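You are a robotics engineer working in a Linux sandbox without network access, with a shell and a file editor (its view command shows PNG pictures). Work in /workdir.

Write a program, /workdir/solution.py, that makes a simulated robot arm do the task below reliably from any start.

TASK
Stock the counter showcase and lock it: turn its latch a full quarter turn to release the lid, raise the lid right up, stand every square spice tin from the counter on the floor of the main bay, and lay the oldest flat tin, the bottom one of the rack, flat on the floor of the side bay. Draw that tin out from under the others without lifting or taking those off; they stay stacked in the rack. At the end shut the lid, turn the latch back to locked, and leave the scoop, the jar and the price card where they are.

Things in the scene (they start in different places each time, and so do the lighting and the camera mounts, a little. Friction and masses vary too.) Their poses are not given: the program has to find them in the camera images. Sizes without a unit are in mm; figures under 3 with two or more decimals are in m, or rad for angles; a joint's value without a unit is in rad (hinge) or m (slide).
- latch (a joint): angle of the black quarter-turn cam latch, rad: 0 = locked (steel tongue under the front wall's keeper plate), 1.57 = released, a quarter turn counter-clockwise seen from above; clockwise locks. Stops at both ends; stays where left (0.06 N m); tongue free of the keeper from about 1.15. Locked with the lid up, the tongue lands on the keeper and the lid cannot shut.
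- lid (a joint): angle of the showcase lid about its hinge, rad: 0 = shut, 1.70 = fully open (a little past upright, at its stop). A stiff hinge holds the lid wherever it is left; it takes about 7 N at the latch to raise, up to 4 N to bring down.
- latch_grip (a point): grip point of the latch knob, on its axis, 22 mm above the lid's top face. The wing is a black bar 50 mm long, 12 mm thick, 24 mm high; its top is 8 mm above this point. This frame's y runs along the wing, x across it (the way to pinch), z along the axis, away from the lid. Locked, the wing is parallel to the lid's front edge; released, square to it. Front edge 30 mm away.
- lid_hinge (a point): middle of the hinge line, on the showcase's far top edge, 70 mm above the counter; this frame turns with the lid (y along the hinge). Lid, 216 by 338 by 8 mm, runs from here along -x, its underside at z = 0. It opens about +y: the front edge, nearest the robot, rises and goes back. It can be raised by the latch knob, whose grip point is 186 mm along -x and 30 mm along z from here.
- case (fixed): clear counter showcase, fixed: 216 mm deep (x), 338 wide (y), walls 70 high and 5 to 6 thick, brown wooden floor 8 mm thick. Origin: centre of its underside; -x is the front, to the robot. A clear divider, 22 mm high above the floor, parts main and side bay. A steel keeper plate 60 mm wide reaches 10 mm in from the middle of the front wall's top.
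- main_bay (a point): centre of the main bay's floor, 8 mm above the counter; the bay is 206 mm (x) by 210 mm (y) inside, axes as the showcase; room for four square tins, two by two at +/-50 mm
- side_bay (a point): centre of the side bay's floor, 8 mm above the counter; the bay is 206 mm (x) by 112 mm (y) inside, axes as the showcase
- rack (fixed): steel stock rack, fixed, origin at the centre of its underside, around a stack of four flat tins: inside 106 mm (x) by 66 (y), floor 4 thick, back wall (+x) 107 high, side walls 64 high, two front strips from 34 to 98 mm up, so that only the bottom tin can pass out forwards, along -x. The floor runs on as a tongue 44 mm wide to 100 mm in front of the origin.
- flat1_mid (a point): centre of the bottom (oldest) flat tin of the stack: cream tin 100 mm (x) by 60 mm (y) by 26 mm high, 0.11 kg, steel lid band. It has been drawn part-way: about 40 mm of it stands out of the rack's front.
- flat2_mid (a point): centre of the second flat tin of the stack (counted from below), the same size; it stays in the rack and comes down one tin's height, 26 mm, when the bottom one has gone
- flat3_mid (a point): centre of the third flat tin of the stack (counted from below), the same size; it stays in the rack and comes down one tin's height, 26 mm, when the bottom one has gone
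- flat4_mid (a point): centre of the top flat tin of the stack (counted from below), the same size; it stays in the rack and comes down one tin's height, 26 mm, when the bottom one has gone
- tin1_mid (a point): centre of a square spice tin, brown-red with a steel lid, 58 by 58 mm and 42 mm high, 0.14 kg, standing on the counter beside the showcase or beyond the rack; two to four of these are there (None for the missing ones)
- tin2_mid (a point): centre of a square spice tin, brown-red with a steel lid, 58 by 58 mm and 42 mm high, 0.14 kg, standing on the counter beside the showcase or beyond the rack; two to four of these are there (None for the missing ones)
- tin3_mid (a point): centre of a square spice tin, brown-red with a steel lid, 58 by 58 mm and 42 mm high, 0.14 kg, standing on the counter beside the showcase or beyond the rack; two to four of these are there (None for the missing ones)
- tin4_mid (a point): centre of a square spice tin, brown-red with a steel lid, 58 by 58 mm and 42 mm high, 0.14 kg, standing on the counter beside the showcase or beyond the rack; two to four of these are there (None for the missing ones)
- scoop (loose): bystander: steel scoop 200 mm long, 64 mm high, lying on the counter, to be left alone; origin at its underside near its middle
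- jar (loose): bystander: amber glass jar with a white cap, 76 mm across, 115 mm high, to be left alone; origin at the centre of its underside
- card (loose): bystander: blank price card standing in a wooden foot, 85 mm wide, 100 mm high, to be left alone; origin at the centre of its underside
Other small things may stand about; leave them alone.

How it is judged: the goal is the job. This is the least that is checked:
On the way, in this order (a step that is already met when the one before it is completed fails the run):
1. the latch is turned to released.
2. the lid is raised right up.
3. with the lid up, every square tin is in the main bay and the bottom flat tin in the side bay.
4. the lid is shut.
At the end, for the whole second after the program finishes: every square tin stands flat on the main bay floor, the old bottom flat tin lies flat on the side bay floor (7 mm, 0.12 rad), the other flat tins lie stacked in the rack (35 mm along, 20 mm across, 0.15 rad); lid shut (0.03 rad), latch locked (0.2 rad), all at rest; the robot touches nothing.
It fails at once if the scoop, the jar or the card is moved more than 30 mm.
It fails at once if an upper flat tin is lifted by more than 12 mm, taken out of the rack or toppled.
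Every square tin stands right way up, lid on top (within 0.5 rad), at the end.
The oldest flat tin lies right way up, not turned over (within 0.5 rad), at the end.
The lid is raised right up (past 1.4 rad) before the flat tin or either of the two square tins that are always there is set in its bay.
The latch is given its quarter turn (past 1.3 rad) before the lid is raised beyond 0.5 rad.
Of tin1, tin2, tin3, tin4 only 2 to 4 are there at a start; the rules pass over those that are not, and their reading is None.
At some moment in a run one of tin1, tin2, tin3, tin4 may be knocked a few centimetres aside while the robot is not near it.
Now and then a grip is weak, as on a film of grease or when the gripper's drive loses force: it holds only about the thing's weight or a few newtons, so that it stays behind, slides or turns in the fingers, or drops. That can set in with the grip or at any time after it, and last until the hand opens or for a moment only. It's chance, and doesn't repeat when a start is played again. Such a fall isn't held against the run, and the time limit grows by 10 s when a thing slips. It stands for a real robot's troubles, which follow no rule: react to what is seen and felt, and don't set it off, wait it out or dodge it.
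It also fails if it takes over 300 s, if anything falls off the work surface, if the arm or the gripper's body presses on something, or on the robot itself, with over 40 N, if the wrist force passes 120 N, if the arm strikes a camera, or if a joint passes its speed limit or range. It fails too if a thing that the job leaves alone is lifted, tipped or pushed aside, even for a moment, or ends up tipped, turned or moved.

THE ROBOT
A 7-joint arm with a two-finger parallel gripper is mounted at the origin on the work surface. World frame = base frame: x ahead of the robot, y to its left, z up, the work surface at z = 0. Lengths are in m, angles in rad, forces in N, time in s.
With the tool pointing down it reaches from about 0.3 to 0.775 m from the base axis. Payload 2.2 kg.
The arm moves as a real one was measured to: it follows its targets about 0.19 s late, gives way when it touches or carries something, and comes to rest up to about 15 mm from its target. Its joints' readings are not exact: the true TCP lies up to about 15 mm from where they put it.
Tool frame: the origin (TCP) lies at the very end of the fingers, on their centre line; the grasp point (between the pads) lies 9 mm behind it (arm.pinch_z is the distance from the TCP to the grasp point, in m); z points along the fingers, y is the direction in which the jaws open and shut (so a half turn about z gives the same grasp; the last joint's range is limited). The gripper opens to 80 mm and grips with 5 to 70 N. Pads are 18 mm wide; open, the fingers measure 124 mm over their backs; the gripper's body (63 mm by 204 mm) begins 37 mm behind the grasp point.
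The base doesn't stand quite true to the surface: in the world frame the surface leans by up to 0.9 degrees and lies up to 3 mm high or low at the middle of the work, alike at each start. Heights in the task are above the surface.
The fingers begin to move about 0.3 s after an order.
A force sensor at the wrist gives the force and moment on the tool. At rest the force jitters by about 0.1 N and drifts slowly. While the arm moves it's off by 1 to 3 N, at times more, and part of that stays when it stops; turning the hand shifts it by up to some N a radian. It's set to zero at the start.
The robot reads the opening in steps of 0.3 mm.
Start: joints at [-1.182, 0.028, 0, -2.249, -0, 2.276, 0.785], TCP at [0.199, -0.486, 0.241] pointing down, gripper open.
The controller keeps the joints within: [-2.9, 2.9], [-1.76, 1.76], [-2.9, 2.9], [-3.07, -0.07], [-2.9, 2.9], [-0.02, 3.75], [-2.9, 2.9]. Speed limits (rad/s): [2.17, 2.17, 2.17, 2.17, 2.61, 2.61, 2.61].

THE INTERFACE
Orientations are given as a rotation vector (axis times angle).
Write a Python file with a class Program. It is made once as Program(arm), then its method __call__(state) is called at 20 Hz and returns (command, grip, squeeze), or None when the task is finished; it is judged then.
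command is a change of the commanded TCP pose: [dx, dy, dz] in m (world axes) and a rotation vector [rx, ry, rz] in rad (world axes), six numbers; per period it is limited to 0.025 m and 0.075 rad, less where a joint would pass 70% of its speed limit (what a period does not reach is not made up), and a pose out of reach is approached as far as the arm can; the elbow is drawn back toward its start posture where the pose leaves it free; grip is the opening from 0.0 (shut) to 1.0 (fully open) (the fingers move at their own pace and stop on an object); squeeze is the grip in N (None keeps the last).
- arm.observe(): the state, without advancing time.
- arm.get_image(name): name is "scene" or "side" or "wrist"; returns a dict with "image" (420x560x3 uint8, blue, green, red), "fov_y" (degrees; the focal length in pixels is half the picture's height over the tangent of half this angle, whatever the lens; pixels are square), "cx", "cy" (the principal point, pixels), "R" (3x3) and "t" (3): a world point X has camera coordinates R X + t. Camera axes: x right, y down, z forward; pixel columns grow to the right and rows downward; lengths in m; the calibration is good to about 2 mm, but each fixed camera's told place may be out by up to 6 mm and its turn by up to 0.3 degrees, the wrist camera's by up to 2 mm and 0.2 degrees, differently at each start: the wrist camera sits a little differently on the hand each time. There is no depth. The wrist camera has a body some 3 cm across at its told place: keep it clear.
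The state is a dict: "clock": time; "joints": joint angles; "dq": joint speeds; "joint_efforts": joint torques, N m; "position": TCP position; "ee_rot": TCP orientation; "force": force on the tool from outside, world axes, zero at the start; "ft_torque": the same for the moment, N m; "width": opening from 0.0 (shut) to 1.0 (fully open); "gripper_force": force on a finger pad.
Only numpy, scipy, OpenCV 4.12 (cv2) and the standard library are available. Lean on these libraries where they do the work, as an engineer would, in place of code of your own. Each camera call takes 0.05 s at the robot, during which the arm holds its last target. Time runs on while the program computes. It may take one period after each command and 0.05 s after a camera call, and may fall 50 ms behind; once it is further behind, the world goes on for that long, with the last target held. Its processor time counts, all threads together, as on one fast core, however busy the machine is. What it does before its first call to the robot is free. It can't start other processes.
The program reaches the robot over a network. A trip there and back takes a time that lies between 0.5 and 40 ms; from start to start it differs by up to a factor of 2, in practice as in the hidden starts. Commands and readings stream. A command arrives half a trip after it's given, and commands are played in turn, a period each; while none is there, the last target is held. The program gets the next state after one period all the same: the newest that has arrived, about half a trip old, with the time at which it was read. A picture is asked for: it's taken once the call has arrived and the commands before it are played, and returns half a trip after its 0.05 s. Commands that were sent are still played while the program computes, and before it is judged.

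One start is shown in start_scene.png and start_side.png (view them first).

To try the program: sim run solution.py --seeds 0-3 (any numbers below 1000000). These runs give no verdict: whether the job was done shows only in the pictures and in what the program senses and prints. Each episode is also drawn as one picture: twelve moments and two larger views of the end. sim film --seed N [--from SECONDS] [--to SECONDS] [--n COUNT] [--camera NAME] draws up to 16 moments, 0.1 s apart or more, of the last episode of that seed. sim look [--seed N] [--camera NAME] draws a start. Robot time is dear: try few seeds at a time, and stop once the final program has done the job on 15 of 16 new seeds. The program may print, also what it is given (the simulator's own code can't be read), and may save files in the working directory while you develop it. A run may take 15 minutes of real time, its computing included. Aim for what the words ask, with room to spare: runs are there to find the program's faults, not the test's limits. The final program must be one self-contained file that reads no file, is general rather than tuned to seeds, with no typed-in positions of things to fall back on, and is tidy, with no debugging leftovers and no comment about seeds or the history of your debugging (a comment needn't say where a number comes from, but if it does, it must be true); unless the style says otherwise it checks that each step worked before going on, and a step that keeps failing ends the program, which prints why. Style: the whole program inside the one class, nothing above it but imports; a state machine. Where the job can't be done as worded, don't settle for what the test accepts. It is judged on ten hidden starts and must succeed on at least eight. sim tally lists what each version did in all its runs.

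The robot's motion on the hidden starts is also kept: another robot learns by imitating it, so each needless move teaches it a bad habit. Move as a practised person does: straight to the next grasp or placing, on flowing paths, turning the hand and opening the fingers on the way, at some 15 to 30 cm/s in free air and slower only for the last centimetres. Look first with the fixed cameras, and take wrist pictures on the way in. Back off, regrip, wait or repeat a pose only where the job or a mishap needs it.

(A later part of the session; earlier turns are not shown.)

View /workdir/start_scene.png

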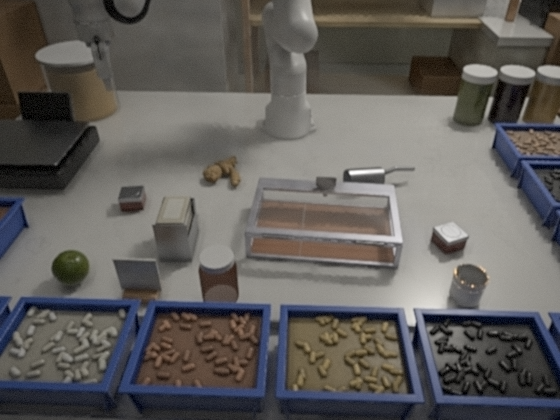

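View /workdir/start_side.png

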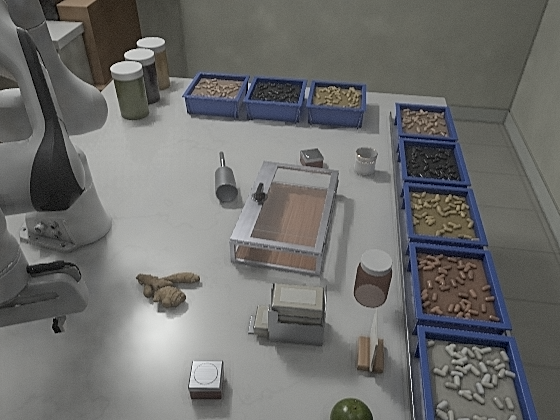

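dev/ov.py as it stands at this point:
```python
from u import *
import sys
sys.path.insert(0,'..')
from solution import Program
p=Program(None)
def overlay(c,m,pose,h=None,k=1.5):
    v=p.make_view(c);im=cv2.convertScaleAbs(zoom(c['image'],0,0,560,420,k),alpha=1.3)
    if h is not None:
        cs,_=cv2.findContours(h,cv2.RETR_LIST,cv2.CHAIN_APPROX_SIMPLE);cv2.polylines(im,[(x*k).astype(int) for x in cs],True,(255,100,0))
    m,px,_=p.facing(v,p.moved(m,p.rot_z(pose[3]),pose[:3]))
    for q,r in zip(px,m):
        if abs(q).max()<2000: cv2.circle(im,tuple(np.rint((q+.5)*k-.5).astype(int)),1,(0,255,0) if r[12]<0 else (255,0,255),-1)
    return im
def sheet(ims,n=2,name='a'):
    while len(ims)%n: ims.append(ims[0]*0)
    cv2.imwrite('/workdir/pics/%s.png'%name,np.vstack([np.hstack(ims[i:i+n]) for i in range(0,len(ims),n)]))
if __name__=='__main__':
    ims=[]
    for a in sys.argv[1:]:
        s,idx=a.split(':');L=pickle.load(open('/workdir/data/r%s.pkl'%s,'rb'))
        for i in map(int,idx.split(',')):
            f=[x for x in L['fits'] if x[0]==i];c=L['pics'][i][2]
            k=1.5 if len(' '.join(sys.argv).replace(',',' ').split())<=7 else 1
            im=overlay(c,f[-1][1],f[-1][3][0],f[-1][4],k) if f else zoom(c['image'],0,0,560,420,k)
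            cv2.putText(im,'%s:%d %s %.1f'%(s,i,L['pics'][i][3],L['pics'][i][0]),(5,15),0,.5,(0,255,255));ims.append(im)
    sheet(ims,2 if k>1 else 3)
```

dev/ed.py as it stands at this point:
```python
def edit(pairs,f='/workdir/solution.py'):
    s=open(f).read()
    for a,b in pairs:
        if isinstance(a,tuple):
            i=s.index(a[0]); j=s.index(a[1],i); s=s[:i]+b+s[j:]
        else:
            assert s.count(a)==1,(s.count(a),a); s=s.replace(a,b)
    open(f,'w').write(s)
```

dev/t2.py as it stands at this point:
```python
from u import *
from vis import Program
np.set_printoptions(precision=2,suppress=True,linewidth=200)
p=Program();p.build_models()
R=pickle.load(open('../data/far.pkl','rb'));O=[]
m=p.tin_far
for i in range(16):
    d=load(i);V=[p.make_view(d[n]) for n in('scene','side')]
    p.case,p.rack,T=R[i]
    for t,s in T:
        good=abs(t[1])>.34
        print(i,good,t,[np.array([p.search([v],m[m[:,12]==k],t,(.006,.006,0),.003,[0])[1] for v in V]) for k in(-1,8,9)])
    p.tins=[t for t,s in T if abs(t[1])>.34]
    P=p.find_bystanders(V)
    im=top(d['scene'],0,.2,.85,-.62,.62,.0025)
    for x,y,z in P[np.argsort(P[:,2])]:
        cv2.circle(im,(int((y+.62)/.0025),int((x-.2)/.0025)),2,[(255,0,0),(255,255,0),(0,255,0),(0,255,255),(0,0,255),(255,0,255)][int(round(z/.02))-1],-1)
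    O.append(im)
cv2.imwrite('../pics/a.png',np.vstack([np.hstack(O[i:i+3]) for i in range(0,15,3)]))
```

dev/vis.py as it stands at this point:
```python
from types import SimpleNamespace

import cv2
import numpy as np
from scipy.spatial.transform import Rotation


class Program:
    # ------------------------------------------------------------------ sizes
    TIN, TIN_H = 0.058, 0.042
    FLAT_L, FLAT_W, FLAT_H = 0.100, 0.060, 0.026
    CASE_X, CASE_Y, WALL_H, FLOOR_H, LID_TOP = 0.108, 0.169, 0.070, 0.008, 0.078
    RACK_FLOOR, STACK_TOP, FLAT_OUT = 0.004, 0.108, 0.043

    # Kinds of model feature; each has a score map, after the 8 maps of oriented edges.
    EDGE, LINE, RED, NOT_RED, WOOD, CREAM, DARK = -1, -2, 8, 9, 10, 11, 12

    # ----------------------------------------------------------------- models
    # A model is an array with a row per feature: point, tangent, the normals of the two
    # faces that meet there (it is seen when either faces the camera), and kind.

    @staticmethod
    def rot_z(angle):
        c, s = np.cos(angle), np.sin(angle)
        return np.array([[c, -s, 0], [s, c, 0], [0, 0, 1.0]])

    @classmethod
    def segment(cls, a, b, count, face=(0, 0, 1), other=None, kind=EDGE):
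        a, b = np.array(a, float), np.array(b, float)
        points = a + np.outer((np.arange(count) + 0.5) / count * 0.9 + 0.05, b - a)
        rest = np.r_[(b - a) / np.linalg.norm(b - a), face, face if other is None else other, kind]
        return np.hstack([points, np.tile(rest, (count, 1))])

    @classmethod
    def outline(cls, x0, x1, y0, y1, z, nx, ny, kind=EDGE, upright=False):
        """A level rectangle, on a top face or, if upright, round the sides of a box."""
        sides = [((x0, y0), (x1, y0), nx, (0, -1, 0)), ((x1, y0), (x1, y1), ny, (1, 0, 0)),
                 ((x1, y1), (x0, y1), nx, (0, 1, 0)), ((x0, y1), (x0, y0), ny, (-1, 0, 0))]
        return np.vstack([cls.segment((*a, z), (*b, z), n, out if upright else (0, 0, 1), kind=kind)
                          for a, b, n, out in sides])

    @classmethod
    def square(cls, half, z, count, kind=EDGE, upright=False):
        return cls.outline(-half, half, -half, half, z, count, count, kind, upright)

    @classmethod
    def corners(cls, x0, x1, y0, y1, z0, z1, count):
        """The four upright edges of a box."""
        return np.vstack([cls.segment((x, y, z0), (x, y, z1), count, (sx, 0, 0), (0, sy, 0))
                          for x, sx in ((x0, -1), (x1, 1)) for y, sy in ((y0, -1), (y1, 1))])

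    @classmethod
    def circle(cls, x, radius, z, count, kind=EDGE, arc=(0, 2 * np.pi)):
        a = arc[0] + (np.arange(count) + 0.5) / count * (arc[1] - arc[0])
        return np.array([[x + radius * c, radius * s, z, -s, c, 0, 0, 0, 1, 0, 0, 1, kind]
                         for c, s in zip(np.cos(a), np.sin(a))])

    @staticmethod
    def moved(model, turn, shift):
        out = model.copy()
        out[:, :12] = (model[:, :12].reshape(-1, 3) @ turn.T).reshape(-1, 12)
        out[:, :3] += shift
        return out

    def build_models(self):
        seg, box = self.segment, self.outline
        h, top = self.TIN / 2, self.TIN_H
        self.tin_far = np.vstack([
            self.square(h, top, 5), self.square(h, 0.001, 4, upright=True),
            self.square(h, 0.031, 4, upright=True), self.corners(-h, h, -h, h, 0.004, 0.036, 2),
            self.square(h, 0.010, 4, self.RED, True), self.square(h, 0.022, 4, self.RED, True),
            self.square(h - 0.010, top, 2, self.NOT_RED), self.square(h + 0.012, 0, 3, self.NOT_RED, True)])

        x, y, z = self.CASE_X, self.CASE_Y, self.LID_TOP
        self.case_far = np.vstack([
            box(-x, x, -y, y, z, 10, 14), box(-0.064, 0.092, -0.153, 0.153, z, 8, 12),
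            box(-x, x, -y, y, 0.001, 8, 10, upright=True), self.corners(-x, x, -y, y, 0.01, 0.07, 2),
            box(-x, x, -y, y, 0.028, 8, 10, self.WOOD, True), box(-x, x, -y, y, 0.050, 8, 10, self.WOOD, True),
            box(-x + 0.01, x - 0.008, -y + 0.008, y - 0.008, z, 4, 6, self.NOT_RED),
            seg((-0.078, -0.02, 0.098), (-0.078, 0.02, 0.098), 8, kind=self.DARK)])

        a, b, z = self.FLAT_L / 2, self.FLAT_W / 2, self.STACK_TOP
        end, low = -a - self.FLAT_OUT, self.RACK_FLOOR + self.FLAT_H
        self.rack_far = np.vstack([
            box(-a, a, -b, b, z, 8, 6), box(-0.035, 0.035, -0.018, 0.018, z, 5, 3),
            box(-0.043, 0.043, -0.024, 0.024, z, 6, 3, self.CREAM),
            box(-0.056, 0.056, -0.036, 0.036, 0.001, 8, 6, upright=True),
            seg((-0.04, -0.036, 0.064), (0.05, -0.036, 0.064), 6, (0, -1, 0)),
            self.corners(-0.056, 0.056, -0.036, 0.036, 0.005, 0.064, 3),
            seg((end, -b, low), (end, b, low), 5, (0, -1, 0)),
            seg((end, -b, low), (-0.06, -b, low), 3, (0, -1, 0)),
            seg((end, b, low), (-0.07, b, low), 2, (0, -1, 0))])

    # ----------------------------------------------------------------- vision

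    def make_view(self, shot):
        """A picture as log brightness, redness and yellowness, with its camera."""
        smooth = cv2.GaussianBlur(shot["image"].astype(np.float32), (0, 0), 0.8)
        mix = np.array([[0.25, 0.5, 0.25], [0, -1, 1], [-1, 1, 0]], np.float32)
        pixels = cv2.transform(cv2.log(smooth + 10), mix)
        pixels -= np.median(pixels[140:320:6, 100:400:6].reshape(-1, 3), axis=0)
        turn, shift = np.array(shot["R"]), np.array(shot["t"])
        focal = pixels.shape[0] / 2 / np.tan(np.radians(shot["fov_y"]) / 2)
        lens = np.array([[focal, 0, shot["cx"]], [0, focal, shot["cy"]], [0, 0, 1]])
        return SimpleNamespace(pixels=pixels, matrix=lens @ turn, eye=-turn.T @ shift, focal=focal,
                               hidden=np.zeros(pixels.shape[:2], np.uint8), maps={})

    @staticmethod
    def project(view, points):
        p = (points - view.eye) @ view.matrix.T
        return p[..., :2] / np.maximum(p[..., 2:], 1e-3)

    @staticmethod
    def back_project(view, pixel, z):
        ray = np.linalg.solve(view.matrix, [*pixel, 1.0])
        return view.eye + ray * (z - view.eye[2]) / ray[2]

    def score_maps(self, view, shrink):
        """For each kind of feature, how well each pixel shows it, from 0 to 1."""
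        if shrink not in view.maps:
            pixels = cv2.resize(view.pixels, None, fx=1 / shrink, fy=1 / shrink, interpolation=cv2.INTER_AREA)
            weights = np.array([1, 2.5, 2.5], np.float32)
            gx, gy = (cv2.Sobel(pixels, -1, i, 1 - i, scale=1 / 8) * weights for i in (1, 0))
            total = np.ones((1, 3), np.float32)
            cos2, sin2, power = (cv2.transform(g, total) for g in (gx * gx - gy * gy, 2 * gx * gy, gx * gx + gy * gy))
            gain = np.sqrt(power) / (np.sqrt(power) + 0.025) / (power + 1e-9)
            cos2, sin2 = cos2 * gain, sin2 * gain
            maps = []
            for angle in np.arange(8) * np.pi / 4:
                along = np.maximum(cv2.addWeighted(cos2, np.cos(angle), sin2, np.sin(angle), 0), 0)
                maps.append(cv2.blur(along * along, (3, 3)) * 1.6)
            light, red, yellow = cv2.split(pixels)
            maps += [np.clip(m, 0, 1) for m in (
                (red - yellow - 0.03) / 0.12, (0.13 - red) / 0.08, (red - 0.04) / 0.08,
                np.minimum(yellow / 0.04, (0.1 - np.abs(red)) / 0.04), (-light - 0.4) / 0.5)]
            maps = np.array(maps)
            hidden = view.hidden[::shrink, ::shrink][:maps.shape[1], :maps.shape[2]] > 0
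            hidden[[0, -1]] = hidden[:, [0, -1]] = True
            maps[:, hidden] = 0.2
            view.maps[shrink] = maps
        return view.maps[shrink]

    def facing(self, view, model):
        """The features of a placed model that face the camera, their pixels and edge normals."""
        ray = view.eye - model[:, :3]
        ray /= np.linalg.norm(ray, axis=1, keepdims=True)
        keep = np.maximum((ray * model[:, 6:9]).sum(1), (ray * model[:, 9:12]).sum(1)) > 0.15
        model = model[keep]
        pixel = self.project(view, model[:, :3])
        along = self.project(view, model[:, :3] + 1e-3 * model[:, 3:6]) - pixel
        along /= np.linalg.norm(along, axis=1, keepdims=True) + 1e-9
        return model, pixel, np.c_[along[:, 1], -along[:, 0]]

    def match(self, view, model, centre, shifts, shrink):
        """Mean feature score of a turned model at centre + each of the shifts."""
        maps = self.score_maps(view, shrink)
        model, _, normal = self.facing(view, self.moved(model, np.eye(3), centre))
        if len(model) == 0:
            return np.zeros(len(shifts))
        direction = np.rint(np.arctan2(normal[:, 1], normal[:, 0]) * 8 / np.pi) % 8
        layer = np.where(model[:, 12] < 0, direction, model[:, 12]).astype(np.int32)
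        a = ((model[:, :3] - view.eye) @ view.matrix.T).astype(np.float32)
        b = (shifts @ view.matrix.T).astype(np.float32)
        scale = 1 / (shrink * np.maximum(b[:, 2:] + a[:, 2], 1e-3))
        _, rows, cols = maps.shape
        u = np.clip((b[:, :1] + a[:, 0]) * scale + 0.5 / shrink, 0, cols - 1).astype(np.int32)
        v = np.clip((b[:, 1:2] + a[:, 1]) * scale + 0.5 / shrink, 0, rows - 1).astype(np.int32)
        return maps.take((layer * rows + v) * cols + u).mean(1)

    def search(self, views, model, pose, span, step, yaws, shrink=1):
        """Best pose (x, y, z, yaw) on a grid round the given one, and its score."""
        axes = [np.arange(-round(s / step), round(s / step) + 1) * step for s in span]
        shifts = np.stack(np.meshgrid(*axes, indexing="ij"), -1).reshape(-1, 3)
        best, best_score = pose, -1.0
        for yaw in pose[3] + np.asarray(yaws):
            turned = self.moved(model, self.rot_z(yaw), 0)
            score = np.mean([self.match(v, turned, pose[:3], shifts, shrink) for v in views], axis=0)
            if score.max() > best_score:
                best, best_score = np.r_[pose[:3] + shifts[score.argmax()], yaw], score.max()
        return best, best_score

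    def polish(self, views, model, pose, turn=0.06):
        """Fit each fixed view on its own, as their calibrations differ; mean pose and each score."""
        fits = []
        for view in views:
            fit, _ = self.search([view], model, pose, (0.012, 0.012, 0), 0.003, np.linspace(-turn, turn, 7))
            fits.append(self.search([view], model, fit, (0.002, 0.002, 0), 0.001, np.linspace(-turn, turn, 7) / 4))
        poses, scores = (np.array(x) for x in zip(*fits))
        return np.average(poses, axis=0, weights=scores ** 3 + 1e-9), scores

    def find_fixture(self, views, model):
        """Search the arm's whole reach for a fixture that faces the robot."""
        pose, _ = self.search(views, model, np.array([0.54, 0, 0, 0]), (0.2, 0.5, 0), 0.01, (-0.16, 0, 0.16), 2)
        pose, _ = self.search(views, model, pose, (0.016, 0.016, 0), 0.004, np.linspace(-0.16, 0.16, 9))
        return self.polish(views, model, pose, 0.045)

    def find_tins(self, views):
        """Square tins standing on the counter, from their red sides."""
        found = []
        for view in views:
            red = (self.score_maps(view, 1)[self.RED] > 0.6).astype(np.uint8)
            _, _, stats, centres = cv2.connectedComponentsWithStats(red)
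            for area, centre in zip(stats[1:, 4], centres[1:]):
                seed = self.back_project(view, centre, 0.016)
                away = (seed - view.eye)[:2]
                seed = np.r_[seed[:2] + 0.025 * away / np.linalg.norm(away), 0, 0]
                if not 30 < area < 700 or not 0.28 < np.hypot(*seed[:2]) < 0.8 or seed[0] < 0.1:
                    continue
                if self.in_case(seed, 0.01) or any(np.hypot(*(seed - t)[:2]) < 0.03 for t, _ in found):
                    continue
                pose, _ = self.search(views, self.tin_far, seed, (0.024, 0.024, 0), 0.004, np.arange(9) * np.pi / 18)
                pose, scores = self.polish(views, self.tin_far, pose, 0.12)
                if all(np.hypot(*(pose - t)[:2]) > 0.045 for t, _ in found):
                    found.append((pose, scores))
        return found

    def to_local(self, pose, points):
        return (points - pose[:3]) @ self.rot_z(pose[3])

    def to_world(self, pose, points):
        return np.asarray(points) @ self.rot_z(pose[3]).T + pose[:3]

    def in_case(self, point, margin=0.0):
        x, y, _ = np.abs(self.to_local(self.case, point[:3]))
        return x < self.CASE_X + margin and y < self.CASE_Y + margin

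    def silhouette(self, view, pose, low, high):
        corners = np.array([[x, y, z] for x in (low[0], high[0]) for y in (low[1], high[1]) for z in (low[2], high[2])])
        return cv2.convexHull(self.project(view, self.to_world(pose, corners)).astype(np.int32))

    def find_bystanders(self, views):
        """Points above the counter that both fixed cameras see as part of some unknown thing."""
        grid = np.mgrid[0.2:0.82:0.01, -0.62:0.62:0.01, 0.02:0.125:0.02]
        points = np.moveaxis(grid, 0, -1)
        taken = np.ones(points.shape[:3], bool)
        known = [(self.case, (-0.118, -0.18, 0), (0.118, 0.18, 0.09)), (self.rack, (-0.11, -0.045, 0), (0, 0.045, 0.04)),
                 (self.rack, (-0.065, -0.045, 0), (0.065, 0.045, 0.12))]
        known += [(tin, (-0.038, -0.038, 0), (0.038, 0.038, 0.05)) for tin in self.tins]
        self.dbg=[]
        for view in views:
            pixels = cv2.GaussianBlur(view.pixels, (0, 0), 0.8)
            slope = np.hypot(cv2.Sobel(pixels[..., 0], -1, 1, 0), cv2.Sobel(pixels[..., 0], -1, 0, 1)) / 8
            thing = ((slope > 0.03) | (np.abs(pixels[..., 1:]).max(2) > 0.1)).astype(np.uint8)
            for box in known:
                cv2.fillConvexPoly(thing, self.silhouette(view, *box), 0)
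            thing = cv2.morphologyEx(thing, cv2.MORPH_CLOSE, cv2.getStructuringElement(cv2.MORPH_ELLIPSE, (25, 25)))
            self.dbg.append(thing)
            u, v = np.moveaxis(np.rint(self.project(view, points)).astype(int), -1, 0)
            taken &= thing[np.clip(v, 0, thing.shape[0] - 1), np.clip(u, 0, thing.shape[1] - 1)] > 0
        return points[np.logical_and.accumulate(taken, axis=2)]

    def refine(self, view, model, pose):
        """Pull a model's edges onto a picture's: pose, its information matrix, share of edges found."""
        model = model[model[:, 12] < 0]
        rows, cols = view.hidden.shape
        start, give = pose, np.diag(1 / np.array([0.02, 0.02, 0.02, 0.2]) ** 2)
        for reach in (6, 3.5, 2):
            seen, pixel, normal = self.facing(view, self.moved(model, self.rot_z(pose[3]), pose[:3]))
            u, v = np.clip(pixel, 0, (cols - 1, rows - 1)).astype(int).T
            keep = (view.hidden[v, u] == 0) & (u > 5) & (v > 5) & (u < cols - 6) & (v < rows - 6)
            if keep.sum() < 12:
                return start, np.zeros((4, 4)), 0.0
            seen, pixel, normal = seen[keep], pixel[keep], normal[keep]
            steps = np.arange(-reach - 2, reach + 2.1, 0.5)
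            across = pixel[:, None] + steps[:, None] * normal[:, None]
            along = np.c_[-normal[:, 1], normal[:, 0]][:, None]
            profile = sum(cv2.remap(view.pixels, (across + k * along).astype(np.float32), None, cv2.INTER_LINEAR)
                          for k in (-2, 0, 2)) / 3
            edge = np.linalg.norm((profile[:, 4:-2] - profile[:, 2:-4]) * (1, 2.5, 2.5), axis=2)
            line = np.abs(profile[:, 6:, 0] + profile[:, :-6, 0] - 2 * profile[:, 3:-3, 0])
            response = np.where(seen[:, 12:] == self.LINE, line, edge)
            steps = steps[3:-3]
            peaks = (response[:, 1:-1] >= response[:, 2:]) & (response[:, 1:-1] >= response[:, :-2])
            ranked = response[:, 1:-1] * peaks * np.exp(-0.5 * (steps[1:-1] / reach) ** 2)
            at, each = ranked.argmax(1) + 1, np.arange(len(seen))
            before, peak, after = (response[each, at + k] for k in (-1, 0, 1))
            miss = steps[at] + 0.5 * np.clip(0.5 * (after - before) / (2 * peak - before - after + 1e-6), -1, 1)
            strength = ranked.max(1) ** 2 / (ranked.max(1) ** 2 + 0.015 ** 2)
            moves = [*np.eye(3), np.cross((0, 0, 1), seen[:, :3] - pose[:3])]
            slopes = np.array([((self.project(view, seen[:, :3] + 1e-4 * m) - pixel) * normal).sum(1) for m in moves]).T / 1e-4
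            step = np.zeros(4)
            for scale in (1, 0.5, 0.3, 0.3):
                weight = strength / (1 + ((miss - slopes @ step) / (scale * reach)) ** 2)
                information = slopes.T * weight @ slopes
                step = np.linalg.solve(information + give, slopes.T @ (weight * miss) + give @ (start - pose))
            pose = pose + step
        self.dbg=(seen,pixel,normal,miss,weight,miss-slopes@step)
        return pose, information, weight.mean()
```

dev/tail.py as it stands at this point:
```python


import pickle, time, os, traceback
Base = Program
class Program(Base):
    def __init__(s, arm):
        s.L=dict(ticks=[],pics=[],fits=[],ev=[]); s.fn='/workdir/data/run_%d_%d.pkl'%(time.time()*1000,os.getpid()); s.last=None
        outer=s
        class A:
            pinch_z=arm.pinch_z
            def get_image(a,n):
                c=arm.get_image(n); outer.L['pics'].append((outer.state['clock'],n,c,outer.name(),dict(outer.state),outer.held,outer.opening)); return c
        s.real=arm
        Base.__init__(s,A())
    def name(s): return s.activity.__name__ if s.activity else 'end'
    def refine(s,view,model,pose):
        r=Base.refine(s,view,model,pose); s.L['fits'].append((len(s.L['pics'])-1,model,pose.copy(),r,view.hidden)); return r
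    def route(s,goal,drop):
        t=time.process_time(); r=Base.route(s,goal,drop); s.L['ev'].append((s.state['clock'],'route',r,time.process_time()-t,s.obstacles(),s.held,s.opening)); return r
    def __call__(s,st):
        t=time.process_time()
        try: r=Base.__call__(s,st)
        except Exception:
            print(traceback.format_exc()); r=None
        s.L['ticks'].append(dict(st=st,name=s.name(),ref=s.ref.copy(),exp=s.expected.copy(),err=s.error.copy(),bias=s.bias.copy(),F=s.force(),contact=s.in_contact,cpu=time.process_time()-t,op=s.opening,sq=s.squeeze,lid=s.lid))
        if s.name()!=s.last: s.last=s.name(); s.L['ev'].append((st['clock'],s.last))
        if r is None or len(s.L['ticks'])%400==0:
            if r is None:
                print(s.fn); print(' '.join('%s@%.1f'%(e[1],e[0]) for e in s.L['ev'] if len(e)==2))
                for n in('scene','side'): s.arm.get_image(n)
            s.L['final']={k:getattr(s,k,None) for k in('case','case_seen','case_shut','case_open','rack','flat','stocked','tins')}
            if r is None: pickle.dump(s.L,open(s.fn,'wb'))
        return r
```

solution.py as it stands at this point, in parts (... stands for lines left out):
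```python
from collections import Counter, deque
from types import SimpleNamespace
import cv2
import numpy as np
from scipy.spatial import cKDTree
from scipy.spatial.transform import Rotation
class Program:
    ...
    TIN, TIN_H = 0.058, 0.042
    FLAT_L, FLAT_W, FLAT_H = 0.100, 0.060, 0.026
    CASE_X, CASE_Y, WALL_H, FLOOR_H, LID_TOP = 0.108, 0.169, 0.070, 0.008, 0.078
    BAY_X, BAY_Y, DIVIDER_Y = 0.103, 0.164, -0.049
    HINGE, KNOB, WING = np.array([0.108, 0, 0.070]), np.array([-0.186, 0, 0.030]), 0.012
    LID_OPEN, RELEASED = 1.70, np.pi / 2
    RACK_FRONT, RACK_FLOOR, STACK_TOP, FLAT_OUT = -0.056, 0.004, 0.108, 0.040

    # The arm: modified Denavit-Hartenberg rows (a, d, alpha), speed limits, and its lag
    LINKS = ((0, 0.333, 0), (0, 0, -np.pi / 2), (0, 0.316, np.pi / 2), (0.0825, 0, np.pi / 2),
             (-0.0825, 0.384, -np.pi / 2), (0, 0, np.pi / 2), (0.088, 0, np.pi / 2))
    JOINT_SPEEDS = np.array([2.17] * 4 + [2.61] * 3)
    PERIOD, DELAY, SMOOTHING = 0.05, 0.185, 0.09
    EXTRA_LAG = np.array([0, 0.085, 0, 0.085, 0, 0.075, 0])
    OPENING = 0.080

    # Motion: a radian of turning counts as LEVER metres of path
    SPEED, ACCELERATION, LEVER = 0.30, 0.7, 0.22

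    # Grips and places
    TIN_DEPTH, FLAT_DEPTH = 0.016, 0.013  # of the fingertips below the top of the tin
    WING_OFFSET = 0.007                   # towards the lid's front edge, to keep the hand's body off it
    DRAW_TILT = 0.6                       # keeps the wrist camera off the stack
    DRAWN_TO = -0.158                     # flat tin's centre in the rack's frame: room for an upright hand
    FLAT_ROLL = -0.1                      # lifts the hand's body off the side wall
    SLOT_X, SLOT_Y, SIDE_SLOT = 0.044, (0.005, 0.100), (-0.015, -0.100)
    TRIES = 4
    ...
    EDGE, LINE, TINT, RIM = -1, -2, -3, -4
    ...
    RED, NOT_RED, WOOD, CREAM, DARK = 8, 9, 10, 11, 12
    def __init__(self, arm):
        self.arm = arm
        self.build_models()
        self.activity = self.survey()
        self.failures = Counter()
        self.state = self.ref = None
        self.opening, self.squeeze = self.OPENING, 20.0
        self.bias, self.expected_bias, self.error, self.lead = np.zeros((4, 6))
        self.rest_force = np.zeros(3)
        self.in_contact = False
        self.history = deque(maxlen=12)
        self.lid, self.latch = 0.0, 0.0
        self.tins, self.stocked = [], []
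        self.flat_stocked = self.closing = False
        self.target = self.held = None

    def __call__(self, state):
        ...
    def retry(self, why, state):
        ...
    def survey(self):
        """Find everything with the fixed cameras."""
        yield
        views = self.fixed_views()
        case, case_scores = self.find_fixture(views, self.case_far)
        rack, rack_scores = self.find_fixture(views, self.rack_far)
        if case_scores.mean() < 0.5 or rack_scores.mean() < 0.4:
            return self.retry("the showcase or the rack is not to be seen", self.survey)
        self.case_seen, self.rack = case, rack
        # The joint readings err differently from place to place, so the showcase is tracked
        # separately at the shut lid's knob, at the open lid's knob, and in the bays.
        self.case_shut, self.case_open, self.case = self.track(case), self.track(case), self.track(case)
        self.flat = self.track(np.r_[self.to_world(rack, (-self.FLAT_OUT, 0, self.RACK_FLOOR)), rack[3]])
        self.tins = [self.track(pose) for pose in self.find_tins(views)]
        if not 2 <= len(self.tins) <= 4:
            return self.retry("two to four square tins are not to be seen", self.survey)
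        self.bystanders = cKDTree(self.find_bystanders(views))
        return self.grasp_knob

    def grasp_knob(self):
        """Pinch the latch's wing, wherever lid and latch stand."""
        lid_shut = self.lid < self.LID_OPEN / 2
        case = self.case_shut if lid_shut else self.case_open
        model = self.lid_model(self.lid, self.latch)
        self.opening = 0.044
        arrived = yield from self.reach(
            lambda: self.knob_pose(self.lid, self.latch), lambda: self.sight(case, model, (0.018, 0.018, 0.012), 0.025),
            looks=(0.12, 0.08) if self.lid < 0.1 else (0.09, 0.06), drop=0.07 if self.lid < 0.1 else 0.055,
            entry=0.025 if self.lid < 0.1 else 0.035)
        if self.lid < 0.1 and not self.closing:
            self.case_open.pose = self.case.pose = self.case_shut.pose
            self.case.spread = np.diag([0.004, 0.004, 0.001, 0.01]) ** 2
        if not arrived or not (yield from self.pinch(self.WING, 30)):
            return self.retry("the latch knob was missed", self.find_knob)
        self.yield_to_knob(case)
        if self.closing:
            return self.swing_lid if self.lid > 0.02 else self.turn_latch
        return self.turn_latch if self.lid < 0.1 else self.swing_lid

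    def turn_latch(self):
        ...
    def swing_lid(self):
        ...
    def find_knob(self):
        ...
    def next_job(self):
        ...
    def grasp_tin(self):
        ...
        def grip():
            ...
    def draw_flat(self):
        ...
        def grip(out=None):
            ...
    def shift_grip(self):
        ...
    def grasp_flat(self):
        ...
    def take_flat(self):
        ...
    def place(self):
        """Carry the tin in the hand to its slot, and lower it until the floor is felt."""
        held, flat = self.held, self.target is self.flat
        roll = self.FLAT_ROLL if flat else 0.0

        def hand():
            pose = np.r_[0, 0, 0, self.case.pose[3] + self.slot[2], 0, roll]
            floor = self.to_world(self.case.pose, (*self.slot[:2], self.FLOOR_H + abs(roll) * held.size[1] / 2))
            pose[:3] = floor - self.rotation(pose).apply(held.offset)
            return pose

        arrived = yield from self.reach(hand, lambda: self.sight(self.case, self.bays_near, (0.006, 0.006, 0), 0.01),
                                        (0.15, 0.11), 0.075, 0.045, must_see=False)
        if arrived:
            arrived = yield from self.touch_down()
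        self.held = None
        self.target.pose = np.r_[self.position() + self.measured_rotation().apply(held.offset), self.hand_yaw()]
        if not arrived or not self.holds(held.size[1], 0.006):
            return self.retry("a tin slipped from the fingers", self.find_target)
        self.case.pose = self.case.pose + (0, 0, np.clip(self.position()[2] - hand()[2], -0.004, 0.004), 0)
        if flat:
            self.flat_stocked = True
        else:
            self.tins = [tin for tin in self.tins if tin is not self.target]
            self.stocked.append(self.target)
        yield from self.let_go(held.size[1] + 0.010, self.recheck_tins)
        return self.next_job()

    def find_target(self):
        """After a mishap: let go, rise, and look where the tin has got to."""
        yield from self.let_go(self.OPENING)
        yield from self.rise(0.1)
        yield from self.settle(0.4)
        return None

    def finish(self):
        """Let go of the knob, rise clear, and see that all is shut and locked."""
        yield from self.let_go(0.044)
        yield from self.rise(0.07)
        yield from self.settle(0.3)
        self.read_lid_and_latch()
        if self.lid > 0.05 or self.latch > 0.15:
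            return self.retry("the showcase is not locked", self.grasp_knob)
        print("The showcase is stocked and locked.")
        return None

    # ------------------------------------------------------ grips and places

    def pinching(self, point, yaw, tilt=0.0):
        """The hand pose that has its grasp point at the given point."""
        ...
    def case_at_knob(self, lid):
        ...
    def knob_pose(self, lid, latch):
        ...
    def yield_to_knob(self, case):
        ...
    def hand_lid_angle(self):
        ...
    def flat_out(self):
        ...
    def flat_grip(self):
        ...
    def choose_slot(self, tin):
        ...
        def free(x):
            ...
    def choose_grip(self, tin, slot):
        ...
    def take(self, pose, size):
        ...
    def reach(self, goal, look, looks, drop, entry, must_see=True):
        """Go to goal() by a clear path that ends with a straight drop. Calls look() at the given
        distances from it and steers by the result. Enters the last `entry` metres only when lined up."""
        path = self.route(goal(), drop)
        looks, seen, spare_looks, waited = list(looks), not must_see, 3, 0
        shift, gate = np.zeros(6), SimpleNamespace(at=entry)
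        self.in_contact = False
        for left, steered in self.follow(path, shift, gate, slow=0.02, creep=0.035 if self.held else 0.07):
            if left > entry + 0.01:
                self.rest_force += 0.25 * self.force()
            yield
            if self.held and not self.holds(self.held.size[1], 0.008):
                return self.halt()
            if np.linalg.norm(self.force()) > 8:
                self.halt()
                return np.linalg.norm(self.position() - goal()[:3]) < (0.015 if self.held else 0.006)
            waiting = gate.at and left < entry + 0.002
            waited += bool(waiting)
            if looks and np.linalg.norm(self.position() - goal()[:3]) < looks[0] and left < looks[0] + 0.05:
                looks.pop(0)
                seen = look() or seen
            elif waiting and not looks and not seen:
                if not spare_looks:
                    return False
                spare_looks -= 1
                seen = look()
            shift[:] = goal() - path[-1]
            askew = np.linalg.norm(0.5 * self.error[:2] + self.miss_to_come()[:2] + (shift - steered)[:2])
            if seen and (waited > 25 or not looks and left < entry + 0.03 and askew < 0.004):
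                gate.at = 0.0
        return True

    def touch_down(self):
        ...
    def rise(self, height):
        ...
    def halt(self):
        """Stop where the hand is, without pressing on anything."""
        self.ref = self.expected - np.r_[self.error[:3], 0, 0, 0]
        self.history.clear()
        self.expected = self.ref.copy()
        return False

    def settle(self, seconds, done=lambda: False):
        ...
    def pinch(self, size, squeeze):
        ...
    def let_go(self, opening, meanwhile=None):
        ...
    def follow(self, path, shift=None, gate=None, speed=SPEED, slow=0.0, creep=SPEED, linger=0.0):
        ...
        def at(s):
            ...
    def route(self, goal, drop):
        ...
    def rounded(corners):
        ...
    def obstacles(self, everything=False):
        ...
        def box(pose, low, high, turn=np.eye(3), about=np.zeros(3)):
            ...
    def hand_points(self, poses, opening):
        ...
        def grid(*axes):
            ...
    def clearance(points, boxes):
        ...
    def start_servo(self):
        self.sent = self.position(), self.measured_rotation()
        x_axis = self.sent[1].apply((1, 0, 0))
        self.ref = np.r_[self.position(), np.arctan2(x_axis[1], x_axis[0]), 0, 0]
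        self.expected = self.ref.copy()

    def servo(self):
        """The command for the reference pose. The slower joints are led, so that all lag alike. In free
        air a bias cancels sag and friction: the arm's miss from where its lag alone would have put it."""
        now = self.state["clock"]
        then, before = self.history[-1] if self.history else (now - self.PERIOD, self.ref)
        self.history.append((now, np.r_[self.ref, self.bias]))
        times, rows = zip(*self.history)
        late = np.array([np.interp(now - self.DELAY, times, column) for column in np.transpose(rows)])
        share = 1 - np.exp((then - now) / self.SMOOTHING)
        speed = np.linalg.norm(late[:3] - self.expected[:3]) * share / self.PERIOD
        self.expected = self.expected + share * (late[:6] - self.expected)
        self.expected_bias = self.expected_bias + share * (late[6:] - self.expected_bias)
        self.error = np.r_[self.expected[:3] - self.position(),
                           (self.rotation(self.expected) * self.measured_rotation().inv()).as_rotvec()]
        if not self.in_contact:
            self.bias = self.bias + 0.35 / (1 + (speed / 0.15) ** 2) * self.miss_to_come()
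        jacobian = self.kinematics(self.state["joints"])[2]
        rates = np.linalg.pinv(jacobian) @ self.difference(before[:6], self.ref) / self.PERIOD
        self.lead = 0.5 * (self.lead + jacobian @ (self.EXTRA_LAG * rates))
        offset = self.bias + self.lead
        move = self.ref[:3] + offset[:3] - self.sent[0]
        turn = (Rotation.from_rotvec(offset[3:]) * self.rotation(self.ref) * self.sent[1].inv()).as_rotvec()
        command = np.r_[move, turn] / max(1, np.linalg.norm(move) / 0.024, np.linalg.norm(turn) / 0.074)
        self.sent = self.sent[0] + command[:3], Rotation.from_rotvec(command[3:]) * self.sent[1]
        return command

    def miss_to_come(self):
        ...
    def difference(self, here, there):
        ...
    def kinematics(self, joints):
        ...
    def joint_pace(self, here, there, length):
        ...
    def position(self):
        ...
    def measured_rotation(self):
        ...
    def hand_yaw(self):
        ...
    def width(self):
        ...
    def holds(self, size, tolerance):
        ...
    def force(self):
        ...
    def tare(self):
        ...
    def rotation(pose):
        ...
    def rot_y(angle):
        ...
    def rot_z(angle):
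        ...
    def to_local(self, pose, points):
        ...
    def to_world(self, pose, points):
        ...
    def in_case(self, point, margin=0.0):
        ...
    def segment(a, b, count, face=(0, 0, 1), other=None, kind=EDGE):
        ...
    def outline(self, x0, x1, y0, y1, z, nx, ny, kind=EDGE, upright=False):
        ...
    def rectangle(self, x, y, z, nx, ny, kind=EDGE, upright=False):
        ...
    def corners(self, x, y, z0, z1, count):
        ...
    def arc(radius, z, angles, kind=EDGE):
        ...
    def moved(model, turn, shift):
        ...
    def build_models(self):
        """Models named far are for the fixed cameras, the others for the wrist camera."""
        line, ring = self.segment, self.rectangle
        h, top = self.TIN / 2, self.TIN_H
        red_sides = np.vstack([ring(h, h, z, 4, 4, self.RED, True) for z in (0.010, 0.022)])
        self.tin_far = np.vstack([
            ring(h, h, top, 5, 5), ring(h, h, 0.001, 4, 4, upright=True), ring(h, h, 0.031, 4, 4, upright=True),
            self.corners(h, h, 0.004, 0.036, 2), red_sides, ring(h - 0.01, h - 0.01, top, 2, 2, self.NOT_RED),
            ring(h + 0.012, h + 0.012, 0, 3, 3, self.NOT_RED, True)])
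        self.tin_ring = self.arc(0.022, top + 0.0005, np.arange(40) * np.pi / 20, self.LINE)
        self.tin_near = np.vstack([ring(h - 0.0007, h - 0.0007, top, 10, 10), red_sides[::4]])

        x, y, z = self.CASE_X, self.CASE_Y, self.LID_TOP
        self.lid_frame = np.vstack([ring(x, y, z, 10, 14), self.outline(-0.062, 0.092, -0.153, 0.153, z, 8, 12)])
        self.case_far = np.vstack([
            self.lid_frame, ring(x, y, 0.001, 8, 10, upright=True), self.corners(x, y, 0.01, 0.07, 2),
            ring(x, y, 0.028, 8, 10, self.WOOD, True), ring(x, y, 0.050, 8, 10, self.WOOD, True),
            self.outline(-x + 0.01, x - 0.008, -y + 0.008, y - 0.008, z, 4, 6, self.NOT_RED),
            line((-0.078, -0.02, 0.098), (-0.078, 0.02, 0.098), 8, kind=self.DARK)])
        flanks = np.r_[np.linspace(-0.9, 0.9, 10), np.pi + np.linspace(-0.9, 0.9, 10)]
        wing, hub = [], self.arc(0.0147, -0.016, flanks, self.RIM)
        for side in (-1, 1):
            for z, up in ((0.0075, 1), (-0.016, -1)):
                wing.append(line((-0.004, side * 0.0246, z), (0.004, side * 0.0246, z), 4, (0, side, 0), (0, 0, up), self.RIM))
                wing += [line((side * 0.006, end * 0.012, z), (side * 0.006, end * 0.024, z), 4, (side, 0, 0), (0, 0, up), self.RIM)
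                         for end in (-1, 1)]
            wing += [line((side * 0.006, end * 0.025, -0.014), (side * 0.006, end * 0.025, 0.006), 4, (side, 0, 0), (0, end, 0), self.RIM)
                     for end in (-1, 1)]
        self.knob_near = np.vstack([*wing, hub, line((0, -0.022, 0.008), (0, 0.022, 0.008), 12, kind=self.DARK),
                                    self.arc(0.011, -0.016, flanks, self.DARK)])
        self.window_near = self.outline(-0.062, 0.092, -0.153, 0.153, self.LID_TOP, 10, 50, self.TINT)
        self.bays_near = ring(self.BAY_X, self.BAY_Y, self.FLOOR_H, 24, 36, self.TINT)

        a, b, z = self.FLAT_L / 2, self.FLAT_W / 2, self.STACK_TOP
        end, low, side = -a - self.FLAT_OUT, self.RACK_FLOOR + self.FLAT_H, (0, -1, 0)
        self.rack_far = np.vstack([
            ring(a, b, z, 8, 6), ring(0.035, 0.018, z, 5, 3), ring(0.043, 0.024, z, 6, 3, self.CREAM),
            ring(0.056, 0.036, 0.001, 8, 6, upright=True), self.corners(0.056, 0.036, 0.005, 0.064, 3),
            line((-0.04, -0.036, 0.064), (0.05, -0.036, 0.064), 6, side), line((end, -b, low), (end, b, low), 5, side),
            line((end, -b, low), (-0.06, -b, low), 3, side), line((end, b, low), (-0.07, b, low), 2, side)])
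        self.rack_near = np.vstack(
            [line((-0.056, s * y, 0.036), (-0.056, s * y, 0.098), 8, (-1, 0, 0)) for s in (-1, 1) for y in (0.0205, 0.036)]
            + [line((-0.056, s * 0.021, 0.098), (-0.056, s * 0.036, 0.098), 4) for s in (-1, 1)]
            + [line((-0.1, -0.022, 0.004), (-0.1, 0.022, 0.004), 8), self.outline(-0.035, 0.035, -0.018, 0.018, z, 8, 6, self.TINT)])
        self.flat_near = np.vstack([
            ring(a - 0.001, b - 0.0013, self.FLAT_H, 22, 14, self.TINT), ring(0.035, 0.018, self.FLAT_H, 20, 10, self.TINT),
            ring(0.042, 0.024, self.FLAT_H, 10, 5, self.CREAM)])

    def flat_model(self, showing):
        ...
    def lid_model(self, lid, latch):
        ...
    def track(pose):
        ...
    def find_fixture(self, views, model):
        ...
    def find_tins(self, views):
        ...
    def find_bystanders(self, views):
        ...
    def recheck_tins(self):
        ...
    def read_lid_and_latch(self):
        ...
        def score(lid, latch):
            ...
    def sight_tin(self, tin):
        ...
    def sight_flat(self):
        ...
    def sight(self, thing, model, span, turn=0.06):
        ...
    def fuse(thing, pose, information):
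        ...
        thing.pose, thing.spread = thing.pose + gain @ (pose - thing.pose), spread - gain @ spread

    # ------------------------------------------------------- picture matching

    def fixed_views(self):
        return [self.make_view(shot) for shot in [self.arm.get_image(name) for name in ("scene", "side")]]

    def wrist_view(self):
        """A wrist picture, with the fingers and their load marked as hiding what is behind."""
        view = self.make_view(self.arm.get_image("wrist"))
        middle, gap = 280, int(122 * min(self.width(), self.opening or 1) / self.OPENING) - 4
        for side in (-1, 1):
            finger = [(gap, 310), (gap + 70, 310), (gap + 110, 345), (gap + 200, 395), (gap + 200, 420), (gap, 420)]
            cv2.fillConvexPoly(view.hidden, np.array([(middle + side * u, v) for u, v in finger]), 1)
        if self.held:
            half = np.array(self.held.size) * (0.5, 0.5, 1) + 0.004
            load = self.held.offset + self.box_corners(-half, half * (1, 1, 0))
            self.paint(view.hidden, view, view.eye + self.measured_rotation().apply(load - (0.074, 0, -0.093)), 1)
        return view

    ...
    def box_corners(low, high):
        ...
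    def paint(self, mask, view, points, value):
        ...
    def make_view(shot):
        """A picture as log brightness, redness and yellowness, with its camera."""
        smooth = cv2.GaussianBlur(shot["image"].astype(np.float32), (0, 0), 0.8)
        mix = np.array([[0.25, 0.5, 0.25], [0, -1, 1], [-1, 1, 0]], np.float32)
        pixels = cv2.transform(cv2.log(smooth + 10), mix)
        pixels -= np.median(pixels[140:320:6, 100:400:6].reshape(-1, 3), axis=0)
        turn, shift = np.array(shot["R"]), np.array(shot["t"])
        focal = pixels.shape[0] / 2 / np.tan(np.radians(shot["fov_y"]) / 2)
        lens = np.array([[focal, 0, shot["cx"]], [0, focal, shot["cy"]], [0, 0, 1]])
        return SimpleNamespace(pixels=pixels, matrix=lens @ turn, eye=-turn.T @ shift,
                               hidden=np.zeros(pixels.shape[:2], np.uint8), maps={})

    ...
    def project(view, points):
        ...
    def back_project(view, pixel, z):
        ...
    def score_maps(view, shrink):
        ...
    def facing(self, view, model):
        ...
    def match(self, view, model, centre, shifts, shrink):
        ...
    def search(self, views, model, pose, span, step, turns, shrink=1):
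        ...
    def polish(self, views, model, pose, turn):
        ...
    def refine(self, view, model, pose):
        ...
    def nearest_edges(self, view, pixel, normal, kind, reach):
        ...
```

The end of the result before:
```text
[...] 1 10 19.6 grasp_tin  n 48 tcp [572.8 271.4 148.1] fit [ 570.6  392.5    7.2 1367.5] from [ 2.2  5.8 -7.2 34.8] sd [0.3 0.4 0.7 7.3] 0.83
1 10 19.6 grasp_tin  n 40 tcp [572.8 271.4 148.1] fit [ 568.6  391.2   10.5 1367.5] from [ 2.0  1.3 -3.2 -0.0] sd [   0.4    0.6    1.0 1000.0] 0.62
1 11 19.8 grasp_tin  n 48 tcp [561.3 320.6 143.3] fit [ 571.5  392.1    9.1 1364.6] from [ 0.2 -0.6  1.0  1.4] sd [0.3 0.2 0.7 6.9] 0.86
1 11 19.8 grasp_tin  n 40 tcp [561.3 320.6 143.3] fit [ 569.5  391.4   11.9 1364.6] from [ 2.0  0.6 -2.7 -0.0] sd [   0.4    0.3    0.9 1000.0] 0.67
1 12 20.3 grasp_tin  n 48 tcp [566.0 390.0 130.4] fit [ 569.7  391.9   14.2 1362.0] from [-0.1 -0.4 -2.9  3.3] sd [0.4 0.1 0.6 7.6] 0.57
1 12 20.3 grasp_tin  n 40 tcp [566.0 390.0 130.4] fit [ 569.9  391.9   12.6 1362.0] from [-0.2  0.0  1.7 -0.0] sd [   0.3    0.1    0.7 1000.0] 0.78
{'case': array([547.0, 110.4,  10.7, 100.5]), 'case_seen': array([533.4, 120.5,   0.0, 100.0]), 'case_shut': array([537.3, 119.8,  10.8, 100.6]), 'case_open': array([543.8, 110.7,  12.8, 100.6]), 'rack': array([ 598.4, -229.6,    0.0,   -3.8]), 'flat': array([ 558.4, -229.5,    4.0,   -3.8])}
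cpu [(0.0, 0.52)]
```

```bash
cd /workdir/dev; cat > t6.py <<'E'
from ov import *
np.set_printoptions(precision=1,suppress=True,linewidth=200)
def edge(profile):
    s=np.maximum(np.diff(profile),0); k=np.clip(s.argmax(),2,len(s)-3); w=s[k-2:k+3]**2
    return k+.5+w@np.arange(-2,3)/w.sum()
O=[]
for i in range(16):
    g=p.make_view(load(i)['wrist']).pixels[...,0]
    rows=[edge(-g[300:336,a:a+16].mean(1))+300 for a in(118,426)]
    r=int(round(np.mean(rows)))
    b=g[r+26:r+40].mean(0)
    cols=[edge(b[138:168])+138,edge(-b[394:424])+394]
    O.append([np.mean(cols),np.mean(rows),cols[1]-cols[0],rows[0]-rows[1]]);print(i,np.array(O[-1]))
print(np.mean(O,0),np.std(O,0))
cv2.imwrite('../pics/a.png',np.vstack([np.hstack([zoom(load(i)['wrist']['image'],a,290,a+100,420,3) for i in js for a in(80,380)]) for js in((0,4),(6,15))])*2)
E
python3 t6.py
```

View /workdir/pics/a.png

```text
0 [286.8 319.7 257.9  -0.1]
1 [280.  318.6 256.9   0.4]
2 [285.  319.7 255.7  -1.2]
3 [284.5 316.6 259.1  -0.7]
4 [284.6 311.3 253.3  -0.4]
5 [285.9 309.8 255.4  -1.3]
6 [286.4 318.8 260.4   0.1]
7 [282.4 316.4 258.   -0.8]
8 [281.8 318.1 258.1  -1.1]
9 [287.  316.8 258.2  -1. ]
10 [280.5 317.5 254.4   0.2]
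11 [286.  319.  254.4  -1.9]
12 [283.7 315.9 260.6  -0.7]
13 [287.  317.6 258.9  -1.2]
14 [285.8 318.6 257.4  -0. ]
15 [278.5 316.5 259.1   0.2]
[284.1 316.9 257.4  -0.6] [2.6 2.7 2.1 0.6]
```

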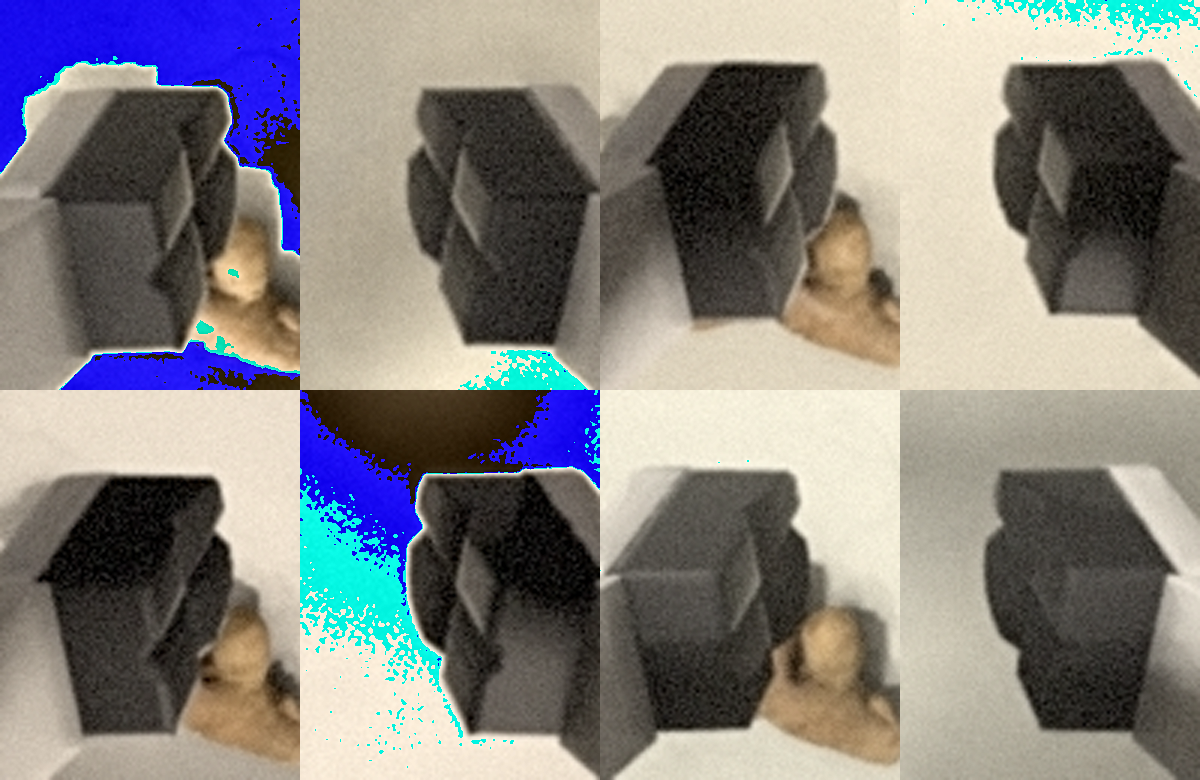

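```bash
cd /workdir/dev; sed -i 's/g\[r+26:r+40\]/g[r+3:r+11]/' t6.py; python3 t6.py | tail -1; python3 - <<'E'
from ed import edit
edit([
("    PERIOD, DELAY, SMOOTHING = 0.05, 0.185, 0.09\n    EXTRA_LAG = np.array([0, 0.085, 0, 0.085, 0, 0.075, 0])\n",
 "    PERIOD, DELAY, SMOOTHING = 0.05, 0.185, 0.18\n    HEAD_START = np.array([0.09, 0, 0.09, 0, 0.09, 0, 0.08])  # of the quicker joints, s\n"),
("self.error, self.lead = np","self.error, self.hold_back = np"),
("The slower joints are led, so","The quicker joints are held back, so"),
("""        rates = np.linalg.pinv(jacobian) @ self.difference(before[:6], self.ref) / self.PERIOD
        self.lead = 0.5 * (self.lead + jacobian @ (self.EXTRA_LAG * rates))
        offset = self.bias + self.lead
""","""        steps = np.linalg.pinv(jacobian) @ self.difference(before[:6], self.ref)
        self.hold_back = (1 - share) * self.hold_back + jacobian @ (self.HEAD_START * steps) * 0.87 / self.SMOOTHING
        offset = self.bias - self.hold_back
"""),
("0.35 / (1 + (speed / 0.15) ** 2)","0.3 / (1 + (speed / 0.15) ** 2)"),
("""            if self.held and not self.holds(self.held.size[1], 0.008):
                return self.halt()
""","""            if self.held and not self.holds(self.held.size[1], 0.008):
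                return False
"""),
("""        self.expected = self.ref.copy()
        return False
""","""        self.expected = self.ref.copy()
"""),
("self.arc(0.0147,","self.arc(0.01485,"),("side * 0.0246, z), (0.004, side * 0.0246","side * 0.0248, z), (0.004, side * 0.0248"),
("self.pinch(self.WING, 30)","self.pinch(self.WING, 10)"),
("        self.yield_to_knob(case)\n","        self.yield_to_knob(case)\n        self.squeeze = 30\n"),
("""            self.case.spread = np.diag([0.004, 0.004, 0.001, 0.01]) ** 2
""",""),
("""        arrived = yield from self.reach(hand, lambda: self.sight(self.case, self.bays_near, (0.006, 0.006, 0), 0.01),
""","""        self.case.spread = np.diag([0.007, 0.007, 0.0015, 0.01]) ** 2
        arrived = yield from self.reach(hand, lambda: self.sight(self.case, self.bays_near, (0.009, 0.009, 0), 0.01),
"""),
("        views = self.fixed_views()\n        case,","        views = self.fixed_views()\n        self.mount = self.measure_mount()\n        case,"),
("""    def wrist_view(self):""",'''    def measure_mount(self):
        """How far the wrist camera is from its told place, in its own axes, from where it sees the open fingertips."""
        def edge(profile):
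            rise = np.maximum(np.diff(profile), 0)
            peak = np.clip(rise.argmax(), 2, len(rise) - 3)
            return peak + 0.5 + np.average(np.arange(-2, 3), weights=rise[peak - 2:peak + 3] ** 2 + 1e-12)

        def fingertips(column, row, gap):
            return np.array([column - shot["cx"], row - shot["cy"], view.focal]) * self.OPENING / gap

        shot = self.arm.get_image("wrist")
        view = self.make_view(shot)
        light = view.pixels[..., 0]
        row = 300 + np.mean([edge(-light[300:336, first:first + 16].mean(1)) for first in (118, 426)])
        band = light[round(row) + 3:round(row) + 11].mean(0)
        left, right = 138 + edge(band[138:168]), 394 + edge(-band[394:424])
        shift = fingertips(*self.FINGERTIPS) - fingertips((left + right) / 2, row, right - left)
        return shift if np.linalg.norm(shift) < 0.004 else np.zeros(3)

    def wrist_view(self):'''),
("""        view = self.make_view(self.arm.get_image("wrist"))
        middle, gap = 280, int""","""        shot = self.arm.get_image("wrist")
        view = self.make_view({**shot, "t": shot["t"] - self.mount})
        middle, gap = round(self.FINGERTIPS[0]), int"""),
("eye=-turn.T @ shift,\n","eye=-turn.T @ shift, focal=focal,\n"),
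("    OPENING = 0.080\n","    OPENING = 0.080\n    FINGERTIPS = 284.1, 316.9, 264.0  # open, in the wrist picture: middle column, row, gap\n"),
(("    def find_target(self):","    def finish"),'''    def find_target(self):
        """After a mishap: let go, rise, and look where the tin has got to."""
        yield from self.let_go(self.OPENING)
        yield from self.rise(max(0.17 - self.ref[2], 0.01))
        yield from self.settle(0.4)
        view, thing = self.wrist_view(), self.target
        self.fixed_views()
        model, turns = (self.flat_model(self.FLAT_L), 20) if thing is self.flat else (self.tin_near, 10)
        guess = np.r_[thing.pose[:2], self.case.pose[2], thing.pose[3]]
        pose, score = self.search([view], model, guess, (0.08, 0.08, 0), 0.004, (np.arange(turns) - turns / 2) * np.pi / 20, 2)
        print(pose, score)
        if score < 0.5:
            return None
        thing.pose, thing.spread = pose, self.track(pose).spread
        return self.next_job()

'''),
])
edit([("dict(st=st,","dict(sent=(s.sent[0].copy(),s.sent[1].as_rotvec()),st=st,")],'tail.py')
E
```

```text
[284.2 316.9 263.9  -0.6] [2.7 2.7 2.2 0.6]
```

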